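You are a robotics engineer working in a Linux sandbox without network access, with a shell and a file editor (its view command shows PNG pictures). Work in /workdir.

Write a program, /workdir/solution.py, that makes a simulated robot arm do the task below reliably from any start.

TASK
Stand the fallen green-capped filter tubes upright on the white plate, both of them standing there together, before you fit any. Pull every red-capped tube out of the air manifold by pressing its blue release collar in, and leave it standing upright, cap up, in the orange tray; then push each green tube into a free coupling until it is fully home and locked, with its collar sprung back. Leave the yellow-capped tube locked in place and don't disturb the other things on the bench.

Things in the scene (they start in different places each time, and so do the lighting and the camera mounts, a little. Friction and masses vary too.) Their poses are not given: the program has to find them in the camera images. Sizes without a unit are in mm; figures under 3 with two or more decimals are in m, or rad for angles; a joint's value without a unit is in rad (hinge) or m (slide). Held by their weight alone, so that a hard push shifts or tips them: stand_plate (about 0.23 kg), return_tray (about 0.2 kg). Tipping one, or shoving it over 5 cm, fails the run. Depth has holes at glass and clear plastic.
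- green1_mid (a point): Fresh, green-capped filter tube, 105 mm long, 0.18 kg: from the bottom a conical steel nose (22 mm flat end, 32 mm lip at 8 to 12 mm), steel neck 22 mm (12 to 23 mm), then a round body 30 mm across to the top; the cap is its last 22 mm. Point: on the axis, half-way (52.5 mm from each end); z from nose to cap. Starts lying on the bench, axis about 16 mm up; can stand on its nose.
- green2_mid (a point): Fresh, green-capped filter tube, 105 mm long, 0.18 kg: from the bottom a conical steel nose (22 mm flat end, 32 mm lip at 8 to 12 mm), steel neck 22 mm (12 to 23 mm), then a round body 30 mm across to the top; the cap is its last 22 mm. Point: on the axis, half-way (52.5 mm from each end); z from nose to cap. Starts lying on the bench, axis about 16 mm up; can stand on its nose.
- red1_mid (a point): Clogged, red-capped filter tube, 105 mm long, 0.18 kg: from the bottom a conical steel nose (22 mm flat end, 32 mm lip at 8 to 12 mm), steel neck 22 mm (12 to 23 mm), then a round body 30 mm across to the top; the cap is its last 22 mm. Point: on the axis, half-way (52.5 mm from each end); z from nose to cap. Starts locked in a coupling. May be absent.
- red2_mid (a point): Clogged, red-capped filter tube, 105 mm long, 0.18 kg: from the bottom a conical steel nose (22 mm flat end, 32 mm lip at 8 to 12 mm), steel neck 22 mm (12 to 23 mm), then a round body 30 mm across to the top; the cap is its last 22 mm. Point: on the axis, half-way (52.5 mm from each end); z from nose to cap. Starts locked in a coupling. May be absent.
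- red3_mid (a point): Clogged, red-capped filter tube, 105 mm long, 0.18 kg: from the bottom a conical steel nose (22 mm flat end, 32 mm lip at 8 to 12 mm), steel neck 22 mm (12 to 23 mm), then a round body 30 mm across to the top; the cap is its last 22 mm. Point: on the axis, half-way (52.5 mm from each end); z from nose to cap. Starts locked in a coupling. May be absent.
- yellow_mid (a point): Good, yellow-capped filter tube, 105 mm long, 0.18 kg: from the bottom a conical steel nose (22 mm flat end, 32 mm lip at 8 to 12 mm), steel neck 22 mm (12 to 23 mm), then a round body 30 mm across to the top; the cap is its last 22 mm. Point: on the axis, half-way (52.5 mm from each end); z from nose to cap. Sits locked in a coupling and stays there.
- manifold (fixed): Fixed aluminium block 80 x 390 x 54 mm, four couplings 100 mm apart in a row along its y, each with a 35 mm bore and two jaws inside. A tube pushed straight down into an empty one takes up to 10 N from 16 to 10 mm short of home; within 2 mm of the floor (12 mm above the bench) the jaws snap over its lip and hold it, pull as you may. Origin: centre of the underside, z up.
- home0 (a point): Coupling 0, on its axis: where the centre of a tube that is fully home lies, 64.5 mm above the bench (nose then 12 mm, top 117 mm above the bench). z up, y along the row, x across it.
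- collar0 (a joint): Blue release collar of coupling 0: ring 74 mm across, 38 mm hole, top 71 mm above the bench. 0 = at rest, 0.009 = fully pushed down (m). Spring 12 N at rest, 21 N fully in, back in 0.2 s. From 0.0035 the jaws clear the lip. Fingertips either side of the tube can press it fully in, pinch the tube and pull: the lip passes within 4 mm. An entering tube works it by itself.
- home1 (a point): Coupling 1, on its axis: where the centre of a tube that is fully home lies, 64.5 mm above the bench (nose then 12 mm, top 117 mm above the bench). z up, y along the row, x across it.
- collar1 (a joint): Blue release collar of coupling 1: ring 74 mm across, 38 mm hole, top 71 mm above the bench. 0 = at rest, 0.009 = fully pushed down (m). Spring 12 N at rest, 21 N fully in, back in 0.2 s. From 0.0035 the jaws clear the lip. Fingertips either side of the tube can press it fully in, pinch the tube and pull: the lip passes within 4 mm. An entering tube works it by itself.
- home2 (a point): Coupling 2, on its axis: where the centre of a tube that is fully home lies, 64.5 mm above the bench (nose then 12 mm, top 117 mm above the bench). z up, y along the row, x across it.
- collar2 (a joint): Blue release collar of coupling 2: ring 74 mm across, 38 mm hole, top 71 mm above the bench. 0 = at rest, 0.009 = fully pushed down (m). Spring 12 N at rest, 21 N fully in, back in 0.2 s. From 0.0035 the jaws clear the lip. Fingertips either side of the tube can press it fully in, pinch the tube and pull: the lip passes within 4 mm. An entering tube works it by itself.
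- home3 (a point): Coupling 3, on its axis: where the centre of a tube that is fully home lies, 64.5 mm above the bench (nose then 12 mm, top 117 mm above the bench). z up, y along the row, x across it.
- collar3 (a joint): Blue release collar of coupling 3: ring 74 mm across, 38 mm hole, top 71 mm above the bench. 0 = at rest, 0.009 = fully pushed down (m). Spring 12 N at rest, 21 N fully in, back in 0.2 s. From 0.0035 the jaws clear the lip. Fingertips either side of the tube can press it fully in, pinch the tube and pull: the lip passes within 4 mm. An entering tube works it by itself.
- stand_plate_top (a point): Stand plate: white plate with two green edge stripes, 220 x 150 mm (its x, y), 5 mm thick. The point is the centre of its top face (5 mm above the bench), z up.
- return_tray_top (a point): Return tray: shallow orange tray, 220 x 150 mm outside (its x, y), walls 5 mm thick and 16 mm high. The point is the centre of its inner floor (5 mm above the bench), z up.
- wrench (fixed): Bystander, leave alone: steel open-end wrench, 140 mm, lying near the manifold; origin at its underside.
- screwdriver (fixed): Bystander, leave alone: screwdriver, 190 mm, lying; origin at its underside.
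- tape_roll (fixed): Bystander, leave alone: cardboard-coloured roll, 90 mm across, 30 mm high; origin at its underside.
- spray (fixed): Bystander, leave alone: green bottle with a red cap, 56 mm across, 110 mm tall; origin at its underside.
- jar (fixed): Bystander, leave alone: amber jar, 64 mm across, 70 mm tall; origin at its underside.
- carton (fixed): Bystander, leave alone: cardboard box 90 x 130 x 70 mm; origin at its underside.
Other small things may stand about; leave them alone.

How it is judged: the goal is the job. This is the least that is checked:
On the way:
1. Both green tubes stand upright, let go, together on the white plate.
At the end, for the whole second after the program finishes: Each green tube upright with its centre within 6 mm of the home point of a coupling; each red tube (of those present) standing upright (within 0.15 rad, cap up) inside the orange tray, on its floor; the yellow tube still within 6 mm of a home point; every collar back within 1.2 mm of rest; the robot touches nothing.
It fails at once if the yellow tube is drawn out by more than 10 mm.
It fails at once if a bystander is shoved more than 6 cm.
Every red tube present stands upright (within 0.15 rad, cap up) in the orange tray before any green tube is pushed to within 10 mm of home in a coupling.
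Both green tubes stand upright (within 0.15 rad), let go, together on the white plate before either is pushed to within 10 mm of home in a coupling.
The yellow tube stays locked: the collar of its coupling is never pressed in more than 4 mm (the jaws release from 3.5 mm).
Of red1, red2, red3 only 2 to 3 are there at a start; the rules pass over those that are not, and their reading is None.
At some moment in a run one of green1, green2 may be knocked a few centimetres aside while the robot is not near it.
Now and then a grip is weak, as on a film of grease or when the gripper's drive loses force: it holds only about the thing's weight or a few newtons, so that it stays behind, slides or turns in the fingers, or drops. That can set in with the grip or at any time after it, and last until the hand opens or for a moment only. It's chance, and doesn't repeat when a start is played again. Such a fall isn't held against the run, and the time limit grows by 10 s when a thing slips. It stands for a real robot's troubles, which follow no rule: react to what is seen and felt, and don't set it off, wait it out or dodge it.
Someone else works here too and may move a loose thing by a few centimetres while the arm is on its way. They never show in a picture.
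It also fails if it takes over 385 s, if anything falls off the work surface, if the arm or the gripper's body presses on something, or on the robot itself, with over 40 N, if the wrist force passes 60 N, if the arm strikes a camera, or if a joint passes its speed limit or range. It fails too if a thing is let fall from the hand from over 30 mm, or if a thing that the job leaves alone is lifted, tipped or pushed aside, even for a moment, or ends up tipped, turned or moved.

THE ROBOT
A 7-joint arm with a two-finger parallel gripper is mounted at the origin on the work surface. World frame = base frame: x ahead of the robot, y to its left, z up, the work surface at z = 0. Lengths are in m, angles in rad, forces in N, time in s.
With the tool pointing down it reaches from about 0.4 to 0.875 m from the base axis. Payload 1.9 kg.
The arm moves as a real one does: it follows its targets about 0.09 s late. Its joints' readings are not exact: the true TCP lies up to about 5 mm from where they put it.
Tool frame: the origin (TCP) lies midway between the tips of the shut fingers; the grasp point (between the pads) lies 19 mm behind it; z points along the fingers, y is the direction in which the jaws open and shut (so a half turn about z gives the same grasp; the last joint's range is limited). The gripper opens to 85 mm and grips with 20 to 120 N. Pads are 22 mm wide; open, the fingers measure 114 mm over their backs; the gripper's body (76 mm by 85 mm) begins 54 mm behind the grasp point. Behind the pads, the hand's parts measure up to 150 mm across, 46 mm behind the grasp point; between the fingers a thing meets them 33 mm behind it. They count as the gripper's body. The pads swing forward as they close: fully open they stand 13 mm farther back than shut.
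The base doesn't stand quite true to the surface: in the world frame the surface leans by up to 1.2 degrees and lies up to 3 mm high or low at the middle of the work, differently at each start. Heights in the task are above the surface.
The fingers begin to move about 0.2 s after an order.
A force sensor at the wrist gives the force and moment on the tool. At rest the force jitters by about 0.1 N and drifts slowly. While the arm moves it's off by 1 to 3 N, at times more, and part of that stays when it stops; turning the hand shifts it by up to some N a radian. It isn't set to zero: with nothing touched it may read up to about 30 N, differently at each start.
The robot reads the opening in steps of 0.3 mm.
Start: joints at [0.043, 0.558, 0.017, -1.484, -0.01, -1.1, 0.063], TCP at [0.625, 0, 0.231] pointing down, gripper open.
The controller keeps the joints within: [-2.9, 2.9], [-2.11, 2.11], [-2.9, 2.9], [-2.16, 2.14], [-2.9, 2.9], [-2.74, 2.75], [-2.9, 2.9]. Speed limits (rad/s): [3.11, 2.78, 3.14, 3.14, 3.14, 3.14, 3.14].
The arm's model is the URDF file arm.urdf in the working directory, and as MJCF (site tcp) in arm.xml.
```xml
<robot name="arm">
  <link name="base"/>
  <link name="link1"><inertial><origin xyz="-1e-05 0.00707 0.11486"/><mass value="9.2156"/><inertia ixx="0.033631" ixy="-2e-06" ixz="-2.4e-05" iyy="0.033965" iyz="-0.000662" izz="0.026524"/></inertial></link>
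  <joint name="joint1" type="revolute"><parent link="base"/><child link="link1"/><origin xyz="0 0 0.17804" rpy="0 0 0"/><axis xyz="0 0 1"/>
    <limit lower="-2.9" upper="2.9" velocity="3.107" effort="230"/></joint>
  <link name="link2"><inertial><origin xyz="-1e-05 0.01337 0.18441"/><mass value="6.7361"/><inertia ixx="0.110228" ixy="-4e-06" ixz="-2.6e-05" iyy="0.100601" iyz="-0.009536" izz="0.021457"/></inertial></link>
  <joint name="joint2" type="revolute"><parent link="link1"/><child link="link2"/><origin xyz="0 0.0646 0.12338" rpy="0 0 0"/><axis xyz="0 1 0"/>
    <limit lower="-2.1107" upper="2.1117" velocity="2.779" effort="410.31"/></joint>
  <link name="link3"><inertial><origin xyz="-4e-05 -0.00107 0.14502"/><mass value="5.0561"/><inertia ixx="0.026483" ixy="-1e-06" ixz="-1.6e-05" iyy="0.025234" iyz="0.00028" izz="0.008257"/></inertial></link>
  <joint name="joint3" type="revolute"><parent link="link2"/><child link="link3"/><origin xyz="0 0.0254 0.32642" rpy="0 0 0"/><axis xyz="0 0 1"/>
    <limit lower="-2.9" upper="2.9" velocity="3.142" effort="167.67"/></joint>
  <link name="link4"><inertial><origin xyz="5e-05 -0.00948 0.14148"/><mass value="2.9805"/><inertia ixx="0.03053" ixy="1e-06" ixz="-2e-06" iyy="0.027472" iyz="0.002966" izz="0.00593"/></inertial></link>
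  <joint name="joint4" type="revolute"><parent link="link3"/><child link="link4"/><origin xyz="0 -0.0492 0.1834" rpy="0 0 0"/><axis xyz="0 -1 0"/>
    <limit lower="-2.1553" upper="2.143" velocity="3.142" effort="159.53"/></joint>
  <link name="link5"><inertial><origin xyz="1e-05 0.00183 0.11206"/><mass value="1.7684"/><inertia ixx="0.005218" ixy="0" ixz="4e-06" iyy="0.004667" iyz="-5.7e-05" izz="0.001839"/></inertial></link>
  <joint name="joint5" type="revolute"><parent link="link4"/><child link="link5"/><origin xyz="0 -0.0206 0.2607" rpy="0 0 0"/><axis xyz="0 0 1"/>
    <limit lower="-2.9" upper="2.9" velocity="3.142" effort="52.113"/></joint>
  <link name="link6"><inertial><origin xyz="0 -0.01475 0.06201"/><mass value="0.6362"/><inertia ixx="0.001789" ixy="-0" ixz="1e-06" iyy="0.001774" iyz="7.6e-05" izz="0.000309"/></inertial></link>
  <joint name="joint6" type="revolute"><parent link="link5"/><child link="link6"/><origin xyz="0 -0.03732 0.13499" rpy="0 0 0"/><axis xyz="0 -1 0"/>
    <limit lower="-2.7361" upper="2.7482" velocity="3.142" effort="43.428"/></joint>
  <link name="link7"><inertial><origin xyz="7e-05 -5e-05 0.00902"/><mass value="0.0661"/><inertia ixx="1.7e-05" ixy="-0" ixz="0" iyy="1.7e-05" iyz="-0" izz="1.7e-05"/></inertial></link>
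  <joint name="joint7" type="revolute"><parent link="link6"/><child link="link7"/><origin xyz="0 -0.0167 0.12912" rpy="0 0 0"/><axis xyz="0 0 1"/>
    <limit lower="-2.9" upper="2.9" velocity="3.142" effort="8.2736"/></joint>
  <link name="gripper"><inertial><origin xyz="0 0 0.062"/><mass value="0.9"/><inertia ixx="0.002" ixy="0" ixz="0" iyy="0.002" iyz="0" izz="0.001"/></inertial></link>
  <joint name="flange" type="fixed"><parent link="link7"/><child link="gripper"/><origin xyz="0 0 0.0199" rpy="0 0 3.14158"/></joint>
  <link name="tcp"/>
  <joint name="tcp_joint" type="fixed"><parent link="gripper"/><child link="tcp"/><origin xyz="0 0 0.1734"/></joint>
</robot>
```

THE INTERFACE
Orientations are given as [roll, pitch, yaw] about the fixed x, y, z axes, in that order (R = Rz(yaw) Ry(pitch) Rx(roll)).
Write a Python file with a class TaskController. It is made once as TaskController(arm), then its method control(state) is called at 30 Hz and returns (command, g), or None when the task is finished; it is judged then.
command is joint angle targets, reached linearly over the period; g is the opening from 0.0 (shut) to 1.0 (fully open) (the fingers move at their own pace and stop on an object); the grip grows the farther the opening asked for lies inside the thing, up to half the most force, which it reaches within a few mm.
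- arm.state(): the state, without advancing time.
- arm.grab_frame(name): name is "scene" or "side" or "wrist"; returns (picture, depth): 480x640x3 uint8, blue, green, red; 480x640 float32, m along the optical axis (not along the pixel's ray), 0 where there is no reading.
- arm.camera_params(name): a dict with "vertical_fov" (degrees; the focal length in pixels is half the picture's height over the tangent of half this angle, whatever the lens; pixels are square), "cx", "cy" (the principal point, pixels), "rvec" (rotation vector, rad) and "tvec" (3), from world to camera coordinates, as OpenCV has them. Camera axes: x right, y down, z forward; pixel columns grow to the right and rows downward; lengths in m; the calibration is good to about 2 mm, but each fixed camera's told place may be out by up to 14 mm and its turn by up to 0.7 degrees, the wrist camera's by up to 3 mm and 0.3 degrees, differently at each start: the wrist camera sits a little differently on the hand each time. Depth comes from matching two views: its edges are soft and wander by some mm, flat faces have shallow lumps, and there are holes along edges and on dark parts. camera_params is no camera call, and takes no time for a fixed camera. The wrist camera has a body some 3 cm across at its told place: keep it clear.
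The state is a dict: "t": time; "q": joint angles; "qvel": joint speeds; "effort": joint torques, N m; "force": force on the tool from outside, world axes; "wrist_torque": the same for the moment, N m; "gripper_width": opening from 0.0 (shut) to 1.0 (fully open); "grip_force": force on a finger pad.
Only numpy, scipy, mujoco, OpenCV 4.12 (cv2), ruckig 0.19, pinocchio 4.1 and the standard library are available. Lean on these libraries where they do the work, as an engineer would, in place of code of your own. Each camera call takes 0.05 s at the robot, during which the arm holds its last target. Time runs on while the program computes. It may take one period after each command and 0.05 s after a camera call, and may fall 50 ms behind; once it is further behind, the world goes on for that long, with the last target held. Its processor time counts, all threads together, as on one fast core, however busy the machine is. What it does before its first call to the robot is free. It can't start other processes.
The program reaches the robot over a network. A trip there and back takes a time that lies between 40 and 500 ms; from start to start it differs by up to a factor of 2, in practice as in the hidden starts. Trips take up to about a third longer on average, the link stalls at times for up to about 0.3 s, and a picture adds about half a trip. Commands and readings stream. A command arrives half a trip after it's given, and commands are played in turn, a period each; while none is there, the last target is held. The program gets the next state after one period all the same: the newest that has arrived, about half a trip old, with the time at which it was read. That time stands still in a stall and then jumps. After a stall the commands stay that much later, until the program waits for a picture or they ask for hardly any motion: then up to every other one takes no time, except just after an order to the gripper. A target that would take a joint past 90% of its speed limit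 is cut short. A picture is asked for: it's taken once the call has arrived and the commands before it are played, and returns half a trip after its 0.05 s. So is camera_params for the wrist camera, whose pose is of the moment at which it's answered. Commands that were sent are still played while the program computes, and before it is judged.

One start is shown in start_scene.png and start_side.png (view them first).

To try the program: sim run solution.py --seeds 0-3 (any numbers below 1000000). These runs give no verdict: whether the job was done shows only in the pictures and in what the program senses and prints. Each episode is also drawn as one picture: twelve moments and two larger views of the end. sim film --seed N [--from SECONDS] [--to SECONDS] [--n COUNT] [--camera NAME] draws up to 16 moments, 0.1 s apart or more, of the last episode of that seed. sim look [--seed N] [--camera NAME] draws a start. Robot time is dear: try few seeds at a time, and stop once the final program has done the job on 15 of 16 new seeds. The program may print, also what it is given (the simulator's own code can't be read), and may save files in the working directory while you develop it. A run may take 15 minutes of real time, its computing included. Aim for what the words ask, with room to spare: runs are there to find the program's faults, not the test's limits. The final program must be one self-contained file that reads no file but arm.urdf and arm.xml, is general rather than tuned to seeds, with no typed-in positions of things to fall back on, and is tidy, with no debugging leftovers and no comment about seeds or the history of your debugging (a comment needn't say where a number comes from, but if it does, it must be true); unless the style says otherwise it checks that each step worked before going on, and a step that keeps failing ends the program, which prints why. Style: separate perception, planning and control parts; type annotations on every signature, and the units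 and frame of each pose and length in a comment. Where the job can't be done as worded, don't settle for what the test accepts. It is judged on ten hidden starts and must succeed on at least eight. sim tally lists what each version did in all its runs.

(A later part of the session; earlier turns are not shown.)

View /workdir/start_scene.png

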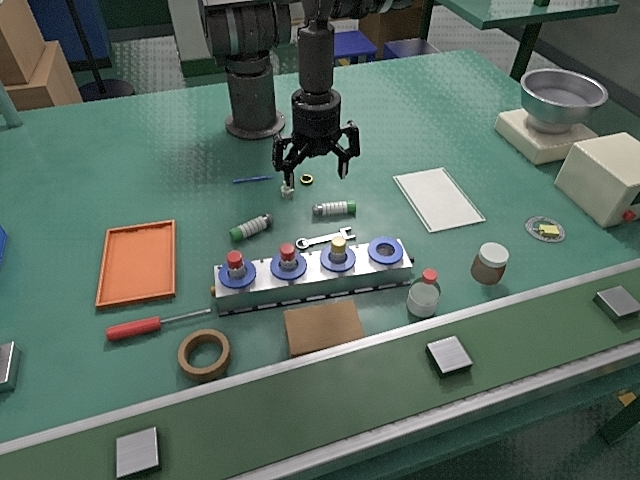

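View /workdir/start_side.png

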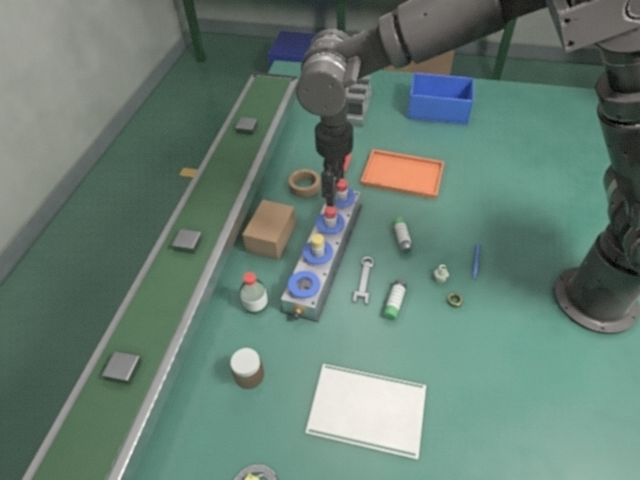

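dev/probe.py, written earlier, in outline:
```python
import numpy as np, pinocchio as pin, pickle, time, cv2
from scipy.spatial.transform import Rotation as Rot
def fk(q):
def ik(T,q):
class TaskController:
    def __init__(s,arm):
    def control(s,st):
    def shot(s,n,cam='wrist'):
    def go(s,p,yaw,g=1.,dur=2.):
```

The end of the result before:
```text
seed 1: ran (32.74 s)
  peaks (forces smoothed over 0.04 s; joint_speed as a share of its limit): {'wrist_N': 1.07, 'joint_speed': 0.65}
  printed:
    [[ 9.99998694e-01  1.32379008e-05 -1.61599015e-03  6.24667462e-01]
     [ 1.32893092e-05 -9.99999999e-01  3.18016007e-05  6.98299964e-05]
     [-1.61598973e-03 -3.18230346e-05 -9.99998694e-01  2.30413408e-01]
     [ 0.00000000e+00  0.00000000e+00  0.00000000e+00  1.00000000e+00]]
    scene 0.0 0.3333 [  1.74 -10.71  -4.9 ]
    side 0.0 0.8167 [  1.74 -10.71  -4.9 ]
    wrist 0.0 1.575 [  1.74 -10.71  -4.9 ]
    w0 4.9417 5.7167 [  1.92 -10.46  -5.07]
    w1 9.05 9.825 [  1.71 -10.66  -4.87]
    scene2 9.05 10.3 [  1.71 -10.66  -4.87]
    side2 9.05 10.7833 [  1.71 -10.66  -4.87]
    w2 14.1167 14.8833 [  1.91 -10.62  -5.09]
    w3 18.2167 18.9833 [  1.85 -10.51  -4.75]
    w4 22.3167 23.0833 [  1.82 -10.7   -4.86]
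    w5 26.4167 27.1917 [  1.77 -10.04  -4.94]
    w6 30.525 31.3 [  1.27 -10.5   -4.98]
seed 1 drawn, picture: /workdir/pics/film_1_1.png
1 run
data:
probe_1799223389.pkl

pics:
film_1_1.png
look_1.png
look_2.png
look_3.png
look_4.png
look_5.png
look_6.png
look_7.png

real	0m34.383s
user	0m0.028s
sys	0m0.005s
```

```bash
cd /workdir; cat > dev/a.py <<'E'
import sys;sys.path.insert(0,'dev')
from probe import *
import glob
np.set_printoptions(precision=4,suppress=True,linewidth=150)
o=pickle.load(open(sorted(glob.glob('data/probe*'))[-1],'rb'))
ims=[];ds=[]
for n,v in o.items():
    if n=='log':continue
    p=v['p'];R=cv2.Rodrigues(np.array(p['rvec'],float))[0];T=np.eye(4);T[:3,:3]=R.T;T[:3,3]=-R.T@np.array(p['tvec'])
    print(n,{k:p[k] for k in p if k not in('rvec','tvec')},T[:3,3],v['w'],v['q'])
    if n[0]=='w':
        X=np.linalg.inv(fk(v['q']))@T;print('   ',X[:3,3],Rot.from_matrix(X[:3,:3]).as_euler('xyz',degrees=True))
    f=240/np.tan(np.radians(p['vertical_fov'])/2);u,w=np.meshgrid(np.arange(640),np.arange(480));d=v['d']
    P=np.dstack([(u-p['cx'])/f*d,(w-p['cy'])/f*d,d])@R+T[:3,3]
    h=cv2.applyColorMap(np.clip((P[...,2]+.02)/.15*255,0,255).astype('u1'),cv2.COLORMAP_TURBO);h[d==0]=0
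    if n[0]=='w' and n!='wrist':ims.append(np.hstack([v['im'],h]))
    elif n[-1]=='2':ds.append(np.hstack([v['im'],h]))
cv2.imwrite('m.png',np.vstack(ims[:4]));cv2.imwrite('m2.png',np.vstack(ims[4:]));cv2.imwrite('m3.png',np.vstack(ds))
L=o['log']
for l in L[:110:4]:print(round(l['t'],3),l.get('cmd',np.zeros(7))[3].round(4),np.round(l['q'][3],4),np.round(l['force'],2),l['grip_force'])
E
python3 dev/a.py
```

View /workdir/m.png

View /workdir/m2.png

View /workdir/m3.png

```text
scene {'vertical_fov': 57.13441895438303, 'cx': 319.74976635094987, 'cy': 243.06898298927698} [ 1.2257 -0.2191  0.6831] 1.001592505854801 [ 0.0432  0.5589  0.0174 -1.4848 -0.0102 -1.0996  0.0626]
side {'vertical_fov': 53.31181346154384, 'cx': 327.30467061996524, 'cy': 245.59296168440596} [0.4964 0.7467 0.9309] 1.001592505854801 [ 0.0432  0.5589  0.0174 -1.4848 -0.0102 -1.0996  0.0626]
wrist {'vertical_fov': 48.55042602605969, 'cx': 318.8646115624281, 'cy': 233.72670073685356} [ 0.6986 -0.0124  0.3733] 1.001592505854801 [ 0.0432  0.5589  0.0174 -1.4848 -0.0102 -1.0996  0.0626]
    [ 0.0737  0.0125 -0.143 ] [-16.9694   0.0605  90.0496]
w0 {'vertical_fov': 48.55042602605969, 'cx': 318.8646115624281, 'cy': 233.72670073685356} [ 0.6238 -0.0125  0.5433] 1.001592505854801 [ 0.0546  0.3144  0.0097 -1.4169 -0.0029 -1.4112  0.0643]
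    [ 0.0737  0.0125 -0.143 ] [-16.9692   0.0606  90.0501]
w1 {'vertical_fov': 48.55042602605969, 'cx': 318.8646115624281, 'cy': 233.72670073685356} [0.5741 0.3173 0.493 ] 1.001592505854801 [ 0.5253  0.4021  0.1705 -1.4125 -0.0674 -1.3336  0.6988]
    [ 0.0737  0.0125 -0.143 ] [-16.9693   0.0606  90.0498]
scene2 {'vertical_fov': 57.13441895438303, 'cx': 319.74976635094987, 'cy': 243.06898298927698} [ 1.2257 -0.2191  0.6831] 1.001592505854801 [ 0.5253  0.4021  0.1705 -1.4125 -0.0674 -1.3336  0.6988]
side2 {'vertical_fov': 53.31181346154384, 'cx': 327.30467061996524, 'cy': 245.59296168440596} [0.4964 0.7467 0.9309] 1.001592505854801 [ 0.5253  0.4021  0.1705 -1.4125 -0.0674 -1.3336  0.6988]
w2 {'vertical_fov': 48.55042602605969, 'cx': 318.8646115624281, 'cy': 233.72670073685356} [ 0.5737 -0.3429  0.4929] 1.001592505854801 [-0.4407  0.4626 -0.1373 -1.3406  0.0619 -1.3439 -0.5771]
    [ 0.0737  0.0125 -0.143 ] [-16.9693   0.0606  90.0499]
w3 {'vertical_fov': 48.55042602605969, 'cx': 318.8646115624281, 'cy': 233.72670073685356} [ 0.524  -0.0126  0.3428] 1.001592505854801 [ 0.1733  0.3361 -0.1239 -1.9654  0.0547 -0.8448  0.0202]
    [ 0.0737  0.0125 -0.143 ] [-16.9693   0.0605  90.0499]
w4 {'vertical_fov': 48.55042602605969, 'cx': 318.8646115624281, 'cy': 233.72670073685356} [ 0.704  -0.0125  0.3628] 0.45147540983606554 [ 0.0739  0.5882 -0.0325 -1.4679  0.0205 -1.0876  0.0373]
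    [ 0.0737  0.0125 -0.143 ] [-16.9692   0.0607  90.0496]
w5 {'vertical_fov': 48.55042602605969, 'cx': 318.8646115624281, 'cy': 233.72670073685356} [0.6926 0.0739 0.3629] 0.0 [-0.1669  0.618   0.3627 -1.4109 -0.2286 -1.1542 -1.343 ]
    [ 0.0737  0.0125 -0.143 ] [-16.9694   0.0603  90.0498]
w6 {'vertical_fov': 48.55042602605969, 'cx': 318.8646115624281, 'cy': 233.72670073685356} [ 0.6676 -0.0739  0.3627] 1.001592505854801 [ 0.2298  0.7656 -0.3556 -1.2205  0.2635 -1.2001  1.4407]
    [ 0.0737  0.0125 -0.143 ] [-16.9692   0.0608  90.0496]
0.0 0.0 -1.4848 [  1.74 -10.71  -4.9 ] 0.0
1.708 -1.4847 -1.4848 [  1.75 -10.69  -4.98] 0.0
1.842 -1.4841 -1.4848 [  1.75 -10.66  -4.88] 0.0
1.975 -1.4827 -1.4848 [  1.74 -10.83  -4.94] 0.0
2.108 -1.4802 -1.4848 [  1.68 -10.5   -5.01] 0.0
2.242 -1.4766 -1.4848 [  2.46 -10.44  -5.08] 0.0
2.375 -1.4719 -1.4848 [  1.93 -10.33  -4.84] 0.0
2.508 -1.4663 -1.4847 [ 1.05 -9.89 -5.16] 0.0
2.642 -1.4601 -1.4788 [  2.39 -10.33  -4.56] 0.0
2.775 -1.4534 -1.4729 [  1.38 -10.64  -3.89] 0.0
2.908 -1.4466 -1.4671 [  1.56 -10.99  -5.3 ] 0.0
3.042 -1.44 -1.4605 [  1.63 -11.43  -5.51] 0.0
3.175 -1.4339 -1.4537 [  2.02 -11.1   -5.13] 0.0
3.308 -1.4286 -1.4469 [ 1.47 -9.87 -5.29] 0.0
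3.442 -1.4242 -1.4402 [  2.21 -11.06  -3.53] 0.0
3.575 -1.4208 -1.4341 [  1.37 -10.77  -5.74] 0.0
3.708 -1.4186 -1.4287 [  1.73 -10.66  -5.17] 0.0
3.842 -1.4174 -1.4243 [  1.57 -10.26  -5.14] 0.0
3.975 -1.4169 -1.4209 [  0.98 -10.35  -5.8 ] 0.0
4.108 -1.4169 -1.4187 [  2.07 -10.44  -5.  ] 0.0
4.242 -1.4169 -1.4174 [  1.78 -10.67  -5.02] 0.0
4.375 -1.4169 -1.417 [  1.82 -10.54  -4.76] 0.0
4.508 -1.4169 -1.4169 [  1.69 -10.61  -5.06] 0.0
4.642 -1.4169 -1.4169 [  1.66 -10.61  -5.  ] 0.0
4.775 -1.4169 -1.4169 [  1.67 -10.49  -4.95] 0.0
4.908 -1.4169 -1.4169 [  1.62 -10.55  -5.08] 0.0
5.817 -1.4169 -1.4169 [  1.63 -10.6   -5.07] 0.0
5.95 -1.4169 -1.4169 [  1.55 -10.56  -5.11] 0.0
```

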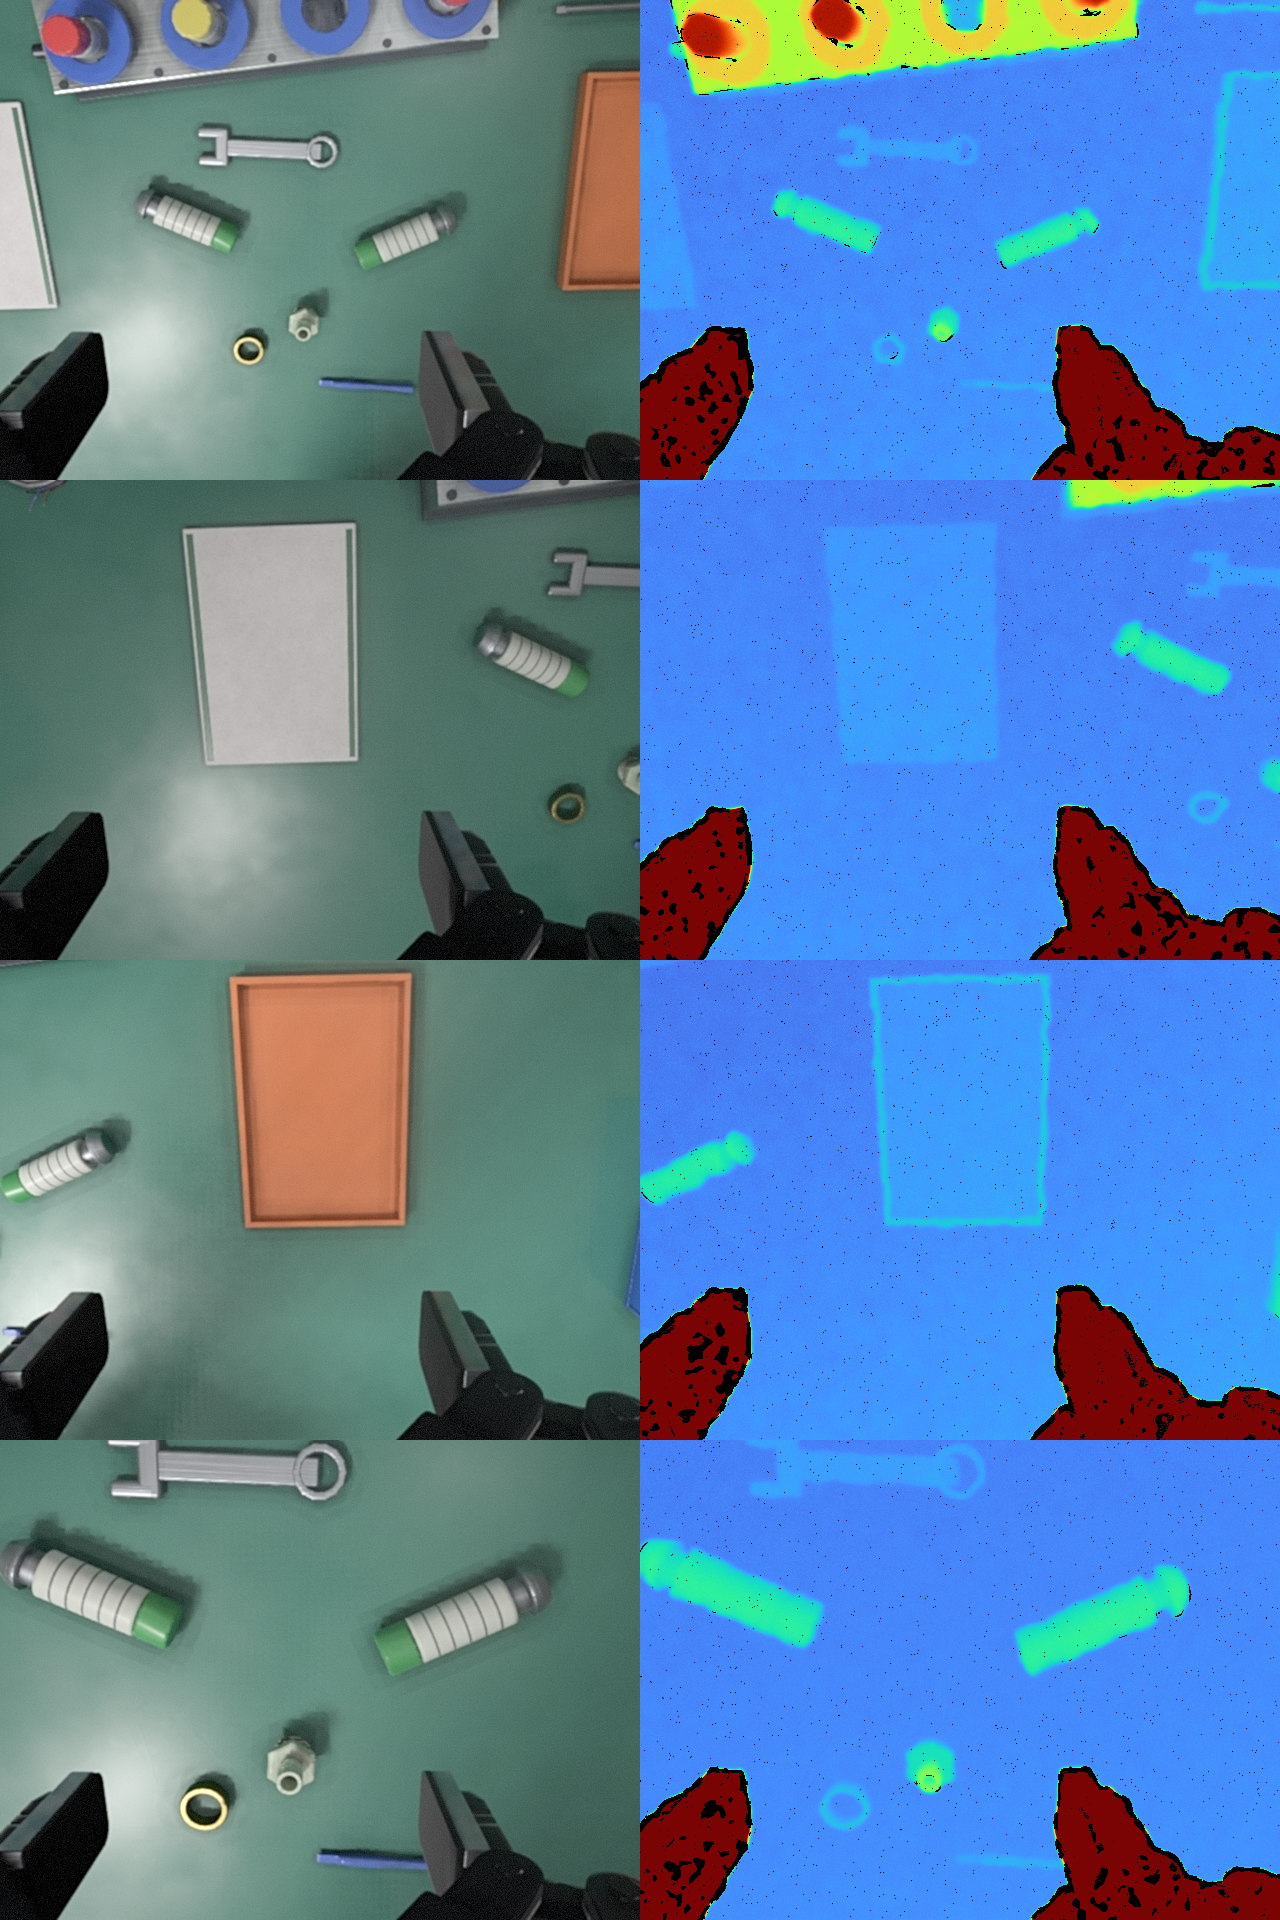

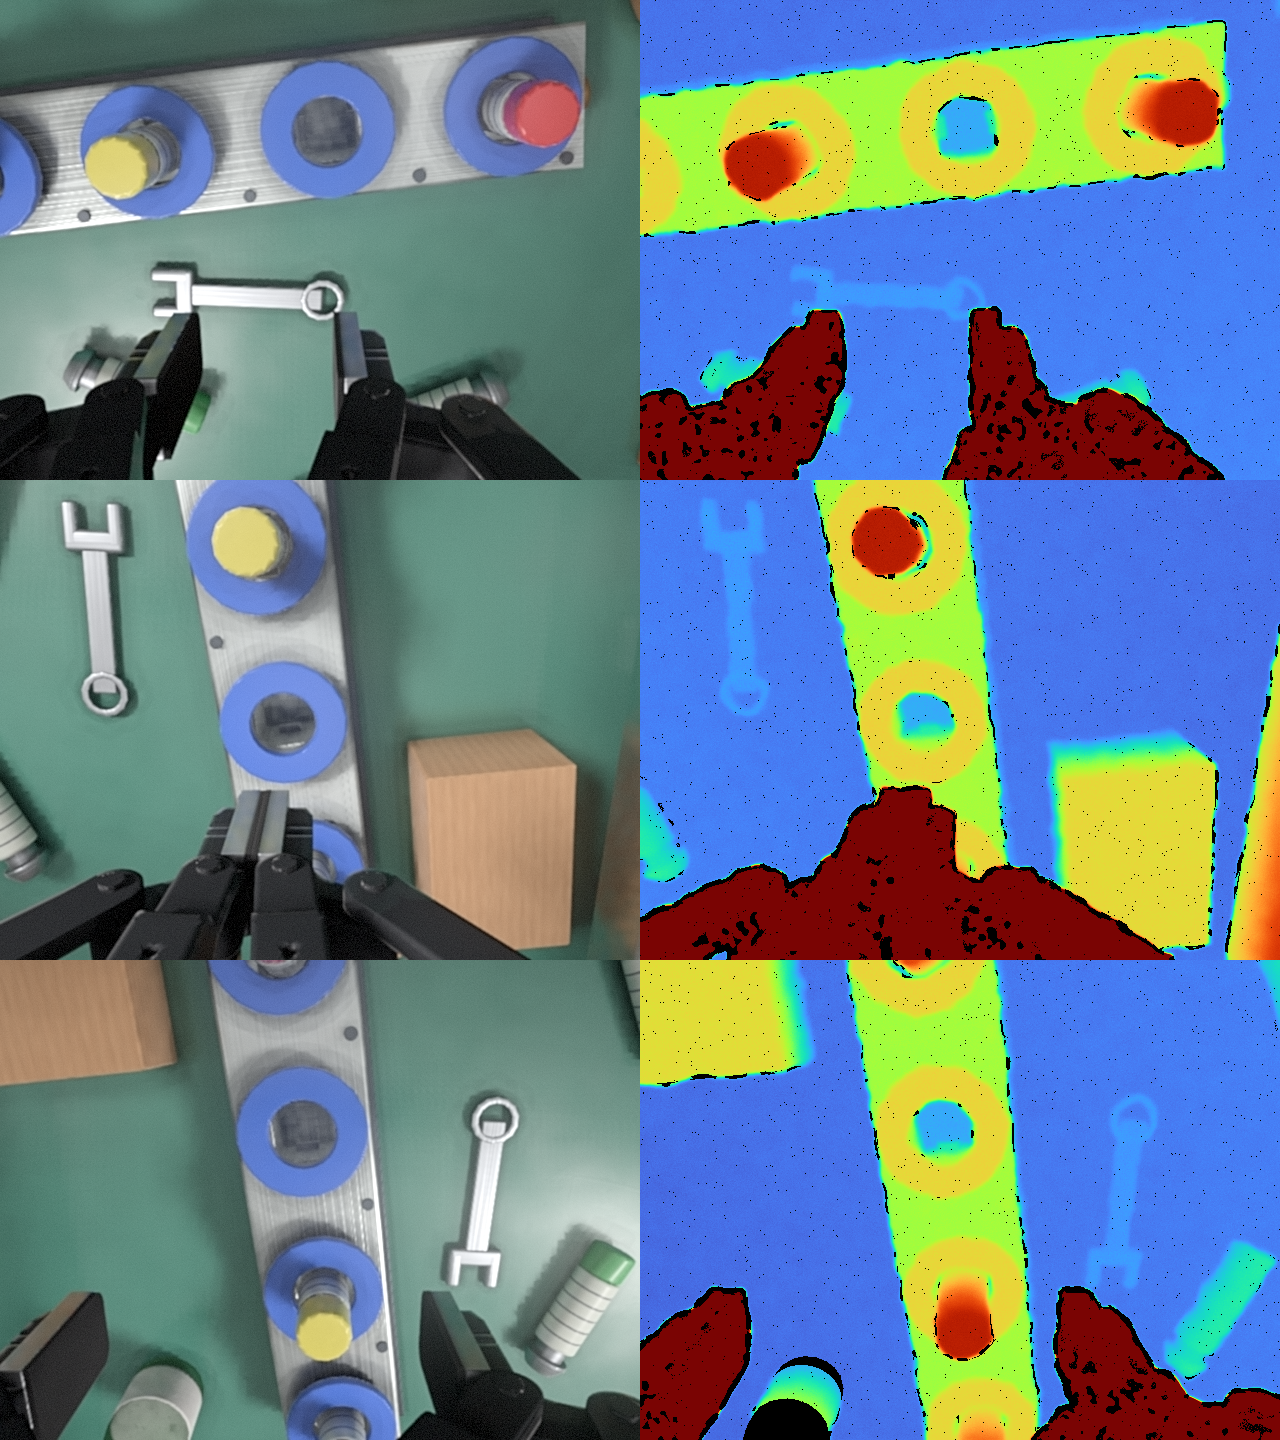

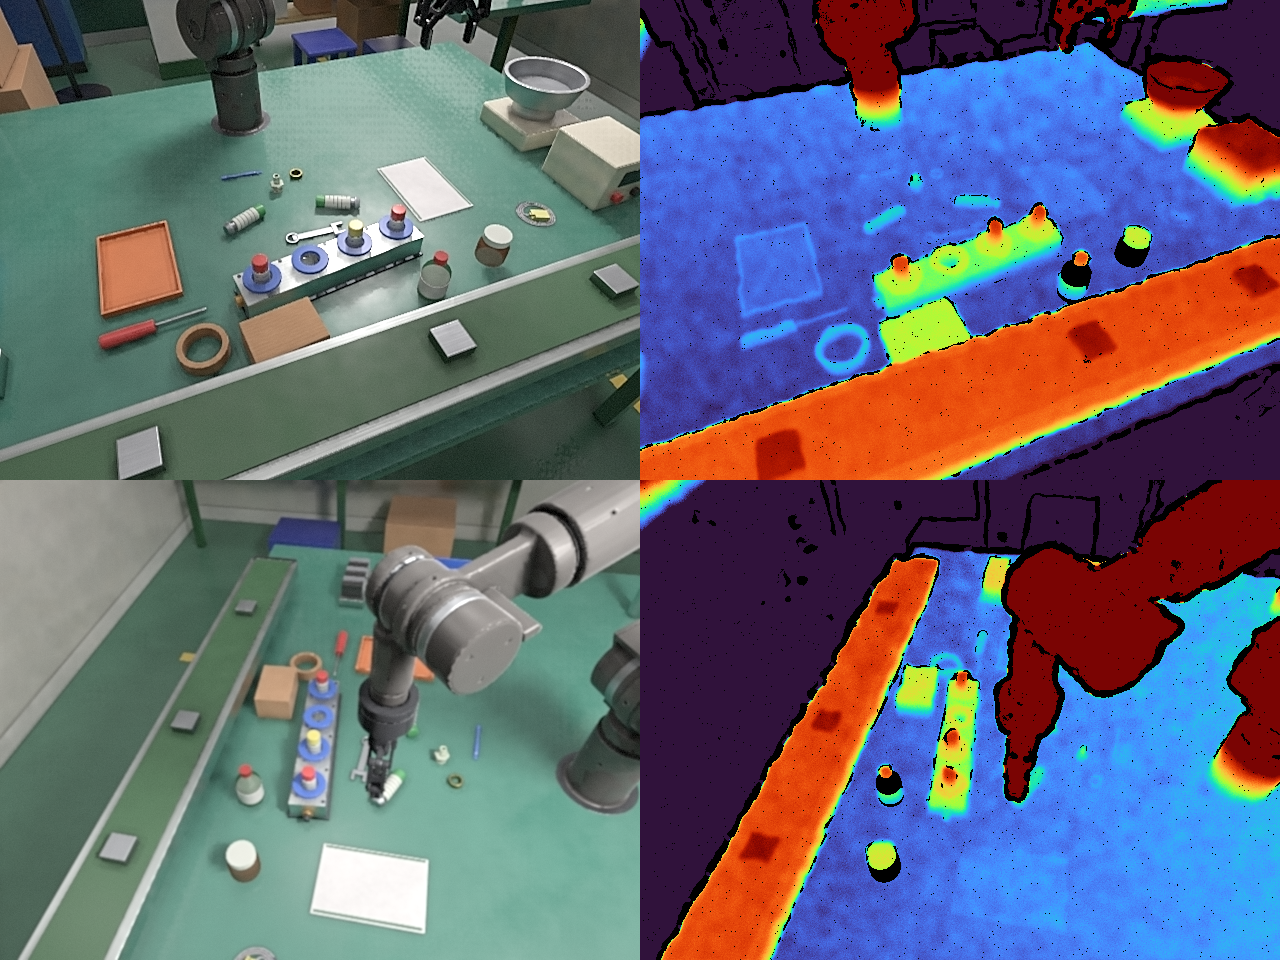

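```bash
cd /workdir; cat > dev/b.py <<'E'
import sys;sys.path.insert(0,'dev')
from probe import *
import glob
np.set_printoptions(precision=4,suppress=True,linewidth=150)
o=pickle.load(open(sorted(glob.glob('data/probe*'))[-1],'rb'))
for n,v in o.items():
    if n=='log':continue
    p=v['p'];R=cv2.Rodrigues(np.array(p['rvec'],float))[0];c=-R.T@np.array(p['tvec'])
    f=240/np.tan(np.radians(p['vertical_fov'])/2);u,w=np.meshgrid(np.arange(640),np.arange(480));d=v['d']
    ray=np.dstack([(u-p['cx'])/f,(w-p['cy'])/f,np.ones_like(d)])@R
    P=ray*d[...,None]+c
    m=(d>0)&(abs(P[...,2])<.02)&(P[...,0]>.2)&(P[...,0]<.9)&(abs(P[...,1])<.6);Q=P[m]
    for th in(.008,.004,.002,.002):
        A=np.c_[Q[:,0]-.6,Q[:,1],np.ones(len(Q))];k=np.linalg.lstsq(A,Q[:,2],rcond=None)[0];r=Q[:,2]-A@k;Q=Q[abs(r)<th]
    print(n,'plane',k,r.std().round(5))
    H=P[...,2]-(k[0]*(P[...,0]-.6)+k[1]*P[...,1]+k[2])
    hsv=cv2.cvtColor(v['im'],cv2.COLOR_BGR2HSV)
    if n[0]!='w':continue
    b=((hsv[...,0]>100)&(hsv[...,0]<125)&(hsv[...,1]>90)).astype('u1')
    N,lab,st,_=cv2.connectedComponentsWithStats(b)
    for i in range(1,N):
        if st[i,4]<3000:continue
        mm=lab==i;e=cv2.erode(mm.astype('u1'),np.ones((7,7)))>0
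        h=np.median(H[e&(d>0)])
        ct=max(cv2.findContours(mm.astype('u1'),cv2.RETR_EXTERNAL,cv2.CHAIN_APPROX_NONE)[0],key=len)[:,0]
        rr=ray[ct[:,1],ct[:,0]];nn=np.array([-k[0],-k[1],1]);t=(k[2]-.6*k[0]+h-nn@c)/(rr@nn);E=(c+rr*t[:,None])[:,:2]
        for th in(.004,.002,.001,.001,.001):
            s=np.linalg.lstsq(np.c_[2*E,np.ones(len(E))],(E**2).sum(1),rcond=None)[0];rad=np.sqrt(s[2]+s[0]**2+s[1]**2);res=np.linalg.norm(E-s[:2],axis=1)-rad
            if (abs(res)<th).sum()>20:E=E[abs(res)<th]
        print('   collar',s[:2],'r',rad.round(4),'h',h.round(4),len(E),len(ct),np.median(hsv[e],0))
    for nm,mm in dict(green=(hsv[...,0]>50)&(hsv[...,0]<75)&(hsv[...,1]>100)&(H>.015)&(H<.04),red=((hsv[...,0]>170)|(hsv[...,0]<6))&(hsv[...,1]>100)&(H>.11),yellow=(hsv[...,0]>20)&(hsv[...,0]<35)&(hsv[...,1]>100)&(H>.11),orange=(hsv[...,0]>5)&(hsv[...,0]<15)&(hsv[...,1]>100)&(H<.02),bench=abs(H)<.002).items():
        if mm.sum()>200:print('   ',nm,np.percentile(hsv[mm],[5,50,95],axis=0).T.tolist(),np.median(P[mm&(d>0)],0),np.median(H[mm]))
v=o['w5'];X=np.linalg.inv(fk(v['q']))
p=v['p'];R=cv2.Rodrigues(np.array(p['rvec'],float))[0];T=fk(v['q'])
im=cv2.resize(v['im'],None,fx=4,fy=4,interpolation=cv2.INTER_CUBIC)
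for pt in([.011,0,0],[.011,0,-.0375],[.011,.0075,0],[.011,-.0075,0]):
    x=R@(T[:3,:3]@pt+T[:3,3])+p['tvec'];uv=x[:2]/x[2]*f+[p['cx'],p['cy']];print(uv,x[2]);cv2.circle(im,tuple((uv*4+1.5).astype(int).tolist()),3,(0,0,255),-1)
cv2.imwrite('m.png',im[1100:1800,600:1500])
print(v['d'][305:385:4,235:295:4])
E
python3 dev/b.py
```

View /workdir/m.png

```text
scene plane [-0.0148  0.0052 -0.0055] 0.00109
side plane [-0.0215 -0.0039  0.0013] 0.0011
wrist plane [-0.0099 -0.0029  0.003 ] 0.00077
   collar [ 0.6816 -0.1155] r 0.0329 h 0.0706 34 567 [113. 120. 179.]
   collar [ 0.6729 -0.0172] r 0.0359 h 0.0707 347 371 [112. 135. 199.]
   collar [0.6611 0.0811] r 0.0353 h 0.0707 80 547 [112. 133. 192.]
   collar [0.6483 0.1669] r 0.0254 h 0.0707 47 271 [112. 140. 196.]
    green [[65.0, 66.0, 70.0], [102.0, 116.0, 147.0], [78.0, 105.0, 147.0]] [ 0.4569 -0.0547  0.0283] 0.02386824858067542
    red [[0.0, 179.0, 179.0], [128.0, 137.0, 149.0], [2.0, 193.0, 200.0]] [ 0.685  -0.1136  0.1189] 0.11645319427716364
    yellow [[26.0, 27.0, 30.0], [106.5, 117.0, 128.0], [2.0, 213.0, 217.0]] [0.6614 0.08   0.1188] 0.11662624707891871
    bench [[77.0, 80.0, 82.0], [28.0, 73.0, 87.0], [80.0, 128.0, 177.0]] [ 0.5533 -0.0225  0.0036] -1.2687272111024626e-05
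w0 plane [-0.0088 -0.0043  0.0049] 0.00091
   collar [0.6466 0.178 ] r 0.033 h 0.0707 62 368 [112. 142. 187.]
    green [[65.0, 67.0, 71.0], [101.0, 110.0, 120.0], [81.2, 115.0, 155.0]] [ 0.4588 -0.0532  0.0295] 0.023486185188725854
    red [[0.0, 0.0, 179.0], [131.0, 148.0, 153.54999999999995], [136.0, 207.0, 212.0]] [0.6501 0.178  0.12  ] 0.11631127765942052
    yellow [[26.0, 27.0, 27.0], [106.0, 118.0, 121.0], [197.0, 204.0, 207.0]] [0.6618 0.0807 0.1206] 0.11663514563888645
    orange [[9.0, 10.0, 11.0], [131.0, 149.0, 159.0], [115.0, 177.0, 185.0]] [ 0.5084 -0.3018  0.0124] 0.005383673769112892
    bench [[77.0, 80.0, 81.0], [25.0, 71.0, 87.0], [95.0, 134.0, 188.0]] [ 0.4333 -0.0172  0.0063] -6.231754084719612e-05
w1 plane [-0.009   0.0018  0.0037] 0.00086
    green [[65.0, 66.0, 71.0], [101.0, 107.0, 115.0], [78.0, 121.0, 135.0]] [0.4634 0.0872 0.0313] 0.026288606939499026
    bench [[77.0, 80.0, 81.0], [21.0, 75.0, 94.0], [95.0, 112.0, 165.0]] [0.4148 0.3171 0.0058] -9.788353388624467e-05
scene2 plane [-0.0149  0.0051 -0.0056] 0.00109
side2 plane [-0.0222 -0.0037  0.0013] 0.00111
w2 plane [-0.0128 -0.0082  0.0018] 0.00085
    green [[65.0, 66.0, 70.0], [102.0, 113.0, 120.0], [120.0, 156.0, 170.0]] [ 0.4439 -0.067   0.0302] 0.02590612436040536
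    orange [[9.0, 10.0, 10.0], [123.0, 140.0, 151.0], [142.0, 204.0, 214.0]] [ 0.5176 -0.347   0.0108] 0.0050349652777233606
    bench [[76.0, 80.0, 83.0], [31.0, 73.0, 92.0], [105.0, 135.0, 177.0]] [ 0.4129 -0.3345  0.007 ] -8.535308847429151e-05
w3 plane [-0.0104 -0.0033  0.0039] 0.00075
    green [[65.0, 67.0, 72.0], [102.0, 111.0, 129.0], [89.0, 122.0, 158.0]] [0.4545 0.072  0.03  ] 0.024614542919559872
    bench [[77.0, 80.0, 81.0], [28.0, 73.0, 88.0], [93.0, 135.0, 181.0]] [ 0.4223 -0.0162  0.0058] -8.389897337264963e-06
w4 plane [-0.0104 -0.0031  0.0027] 0.00077
   collar [ 0.6815 -0.1337] r 0.0188 h 0.0706 27 573 [113. 120. 188.]
   collar [ 0.6728 -0.0173] r 0.0359 h 0.0707 351 382 [112. 134. 211.]
   collar [0.6605 0.0795] r 0.0349 h 0.0707 44 548 [112. 132. 205.]
   collar [0.648  0.1651] r 0.0238 h 0.0707 43 253 [112. 139. 211.]
    green [[65.0, 67.0, 70.0], [103.0, 118.0, 149.7], [76.65, 100.0, 129.35]] [0.4697 0.0736 0.0263] 0.022529851262115416
    red [[0.0, 179.0, 179.0], [128.0, 137.0, 144.0], [149.0, 202.0, 209.0]] [ 0.6851 -0.1144  0.1186] 0.1164316736733942
    yellow [[26.0, 27.0, 27.0], [105.0, 114.0, 120.0], [158.85, 223.0, 227.0]] [0.6619 0.0803 0.1184] 0.11662065452984682
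    bench [[78.0, 80.0, 82.0], [34.0, 73.0, 86.0], [85.0, 128.0, 178.0]] [ 0.568  -0.0378  0.0031] -1.1811710665402854e-05
w5 plane [-0.0076 -0.0036  0.0027] 0.00077
   collar [0.6604 0.077 ] r 0.0357 h 0.0707 324 400 [112. 126. 212.]
   collar [ 0.6723 -0.0213] r 0.0361 h 0.0708 345 347 [112. 128. 229.]
    yellow [[26.0, 26.0, 27.0], [104.0, 110.0, 113.0], [217.0, 224.0, 227.0]] [0.6612 0.0771 0.1185] 0.11657379234341828
    bench [[76.0, 80.0, 81.0], [54.0, 77.0, 89.0], [82.0, 145.0, 159.0]] [0.7307 0.0084 0.002 ] -1.232141554766337e-05
w6 plane [-0.0097 -0.0024  0.0022] 0.00077
   collar [ 0.6887 -0.1078] r 0.0262 h 0.0707 64 308 [112. 128. 178.]
   collar [ 0.6769 -0.0195] r 0.0359 h 0.0708 364 367 [112. 139. 205.]
   collar [0.6656 0.0758] r 0.0334 h 0.0708 27 434 [112. 135. 206.]
   collar [0.6545 0.1674] r 0.0305 h 0.0706 93 372 [112. 141. 208.]
    yellow [[27.0, 27.0, 28.0], [106.0, 121.0, 125.0], [146.0, 219.0, 223.0]] [0.6656 0.0774 0.1179] 0.1165194899713945
    bench [[77.0, 80.0, 81.0], [26.0, 71.0, 97.0], [91.0, 137.0, 195.0]] [0.6155 0.0246 0.0016] -1.4123818068629765e-05
[275.6196 296.4663] 0.15505027880471173
[262.7817 364.216 ] 0.11918301542170984
[301.3613 296.4347] 0.15505593316892197
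[249.876  296.4979] 0.15504462444050146
[[0.3376 0.3333 0.3201 0.3257 0.3275 0.3316 0.3321 0.3318 0.3283 0.3128 0.     0.3146 0.     0.3297 0.3302]
 [0.351  0.3291 0.     0.     0.     0.1987 0.     0.     0.     0.     0.     0.     0.     0.     0.3251]
 [0.     0.     0.     0.1502 0.1486 0.1487 0.1503 0.1498 0.1491 0.1481 0.149  0.1468 0.1473 0.1587 0.2885]
 [0.3657 0.     0.1514 0.1449 0.1446 0.1446 0.1454 0.1457 0.1455 0.1462 0.1455 0.1452 0.1458 0.1504 0.2587]
 [0.3364 0.     0.1437 0.1423 0.1423 0.1426 0.1426 0.1433 0.1428 0.1439 0.143  0.1426 0.1426 0.1493 0.    ]
 [0.     0.1489 0.1409 0.1396 0.1396 0.14   0.1391 0.1399 0.1404 0.1424 0.1405 0.141  0.1417 0.1596 0.    ]
 [0.1555 0.1391 0.1384 0.1383 0.1381 0.137  0.1378 0.1374 0.1398 0.14   0.1385 0.1391 0.1406 0.1485 0.1548]
 [0.1401 0.1384 0.1372 0.1365 0.1357 0.1361 0.136  0.1381 0.1383 0.1376 0.1374 0.137  0.1379 0.1438 0.1463]
 [0.1365 0.1358 0.1353 0.1342 0.1348 0.1343 0.1346 0.1363 0.1358 0.1361 0.1356 0.1353 0.1366 0.1419 0.1441]
 [0.1321 0.1316 0.1325 0.1312 0.133  0.1333 0.1347 0.1346 0.1342 0.1343 0.1339 0.134  0.1342 0.     0.    ]
 [0.13   0.1307 0.1282 0.1278 0.1313 0.1303 0.1319 0.1315 0.133  0.1321 0.1312 0.1311 0.1324 0.     0.1391]
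 [0.1291 0.1282 0.1282 0.1274 0.1275 0.1293 0.1303 0.1301 0.13   0.1297 0.129  0.1293 0.1317 0.1358 0.1358]
 [0.128  0.1277 0.126  0.1253 0.127  0.1264 0.1283 0.1288 0.1283 0.1272 0.1265 0.1269 0.1292 0.1343 0.1354]
 [0.125  0.1252 0.1264 0.1257 0.1245 0.126  0.1251 0.1256 0.1252 0.1253 0.1244 0.1245 0.13   0.1329 0.1324]
 [0.1237 0.1235 0.123  0.1229 0.1241 0.1247 0.124  0.1241 0.1241 0.1232 0.1234 0.1237 0.1282 0.1313 0.1317]
 [0.1217 0.1216 0.1214 0.1208 0.121  0.1213 0.123  0.1228 0.1225 0.1218 0.1215 0.1223 0.1279 0.1289 0.1307]
 [0.1193 0.1191 0.1192 0.12   0.1189 0.1206 0.1215 0.1205 0.1222 0.1209 0.1204 0.1208 0.1273 0.1295 0.1291]
 [0.119  0.1179 0.1186 0.1192 0.1189 0.1185 0.1191 0.1196 0.119  0.1182 0.119  0.1181 0.1231 0.1261 0.1251]
 [0.1178 0.1188 0.1188 0.1184 0.1185 0.119  0.1175 0.1187 0.1167 0.1166 0.115  0.1131 0.1133 0.114  0.1155]
 [0.1165 0.     0.1192 0.1197 0.1192 0.1195 0.1169 0.1154 0.1141 0.1131 0.1112 0.1102 0.1111 0.1115 0.1123]]
```

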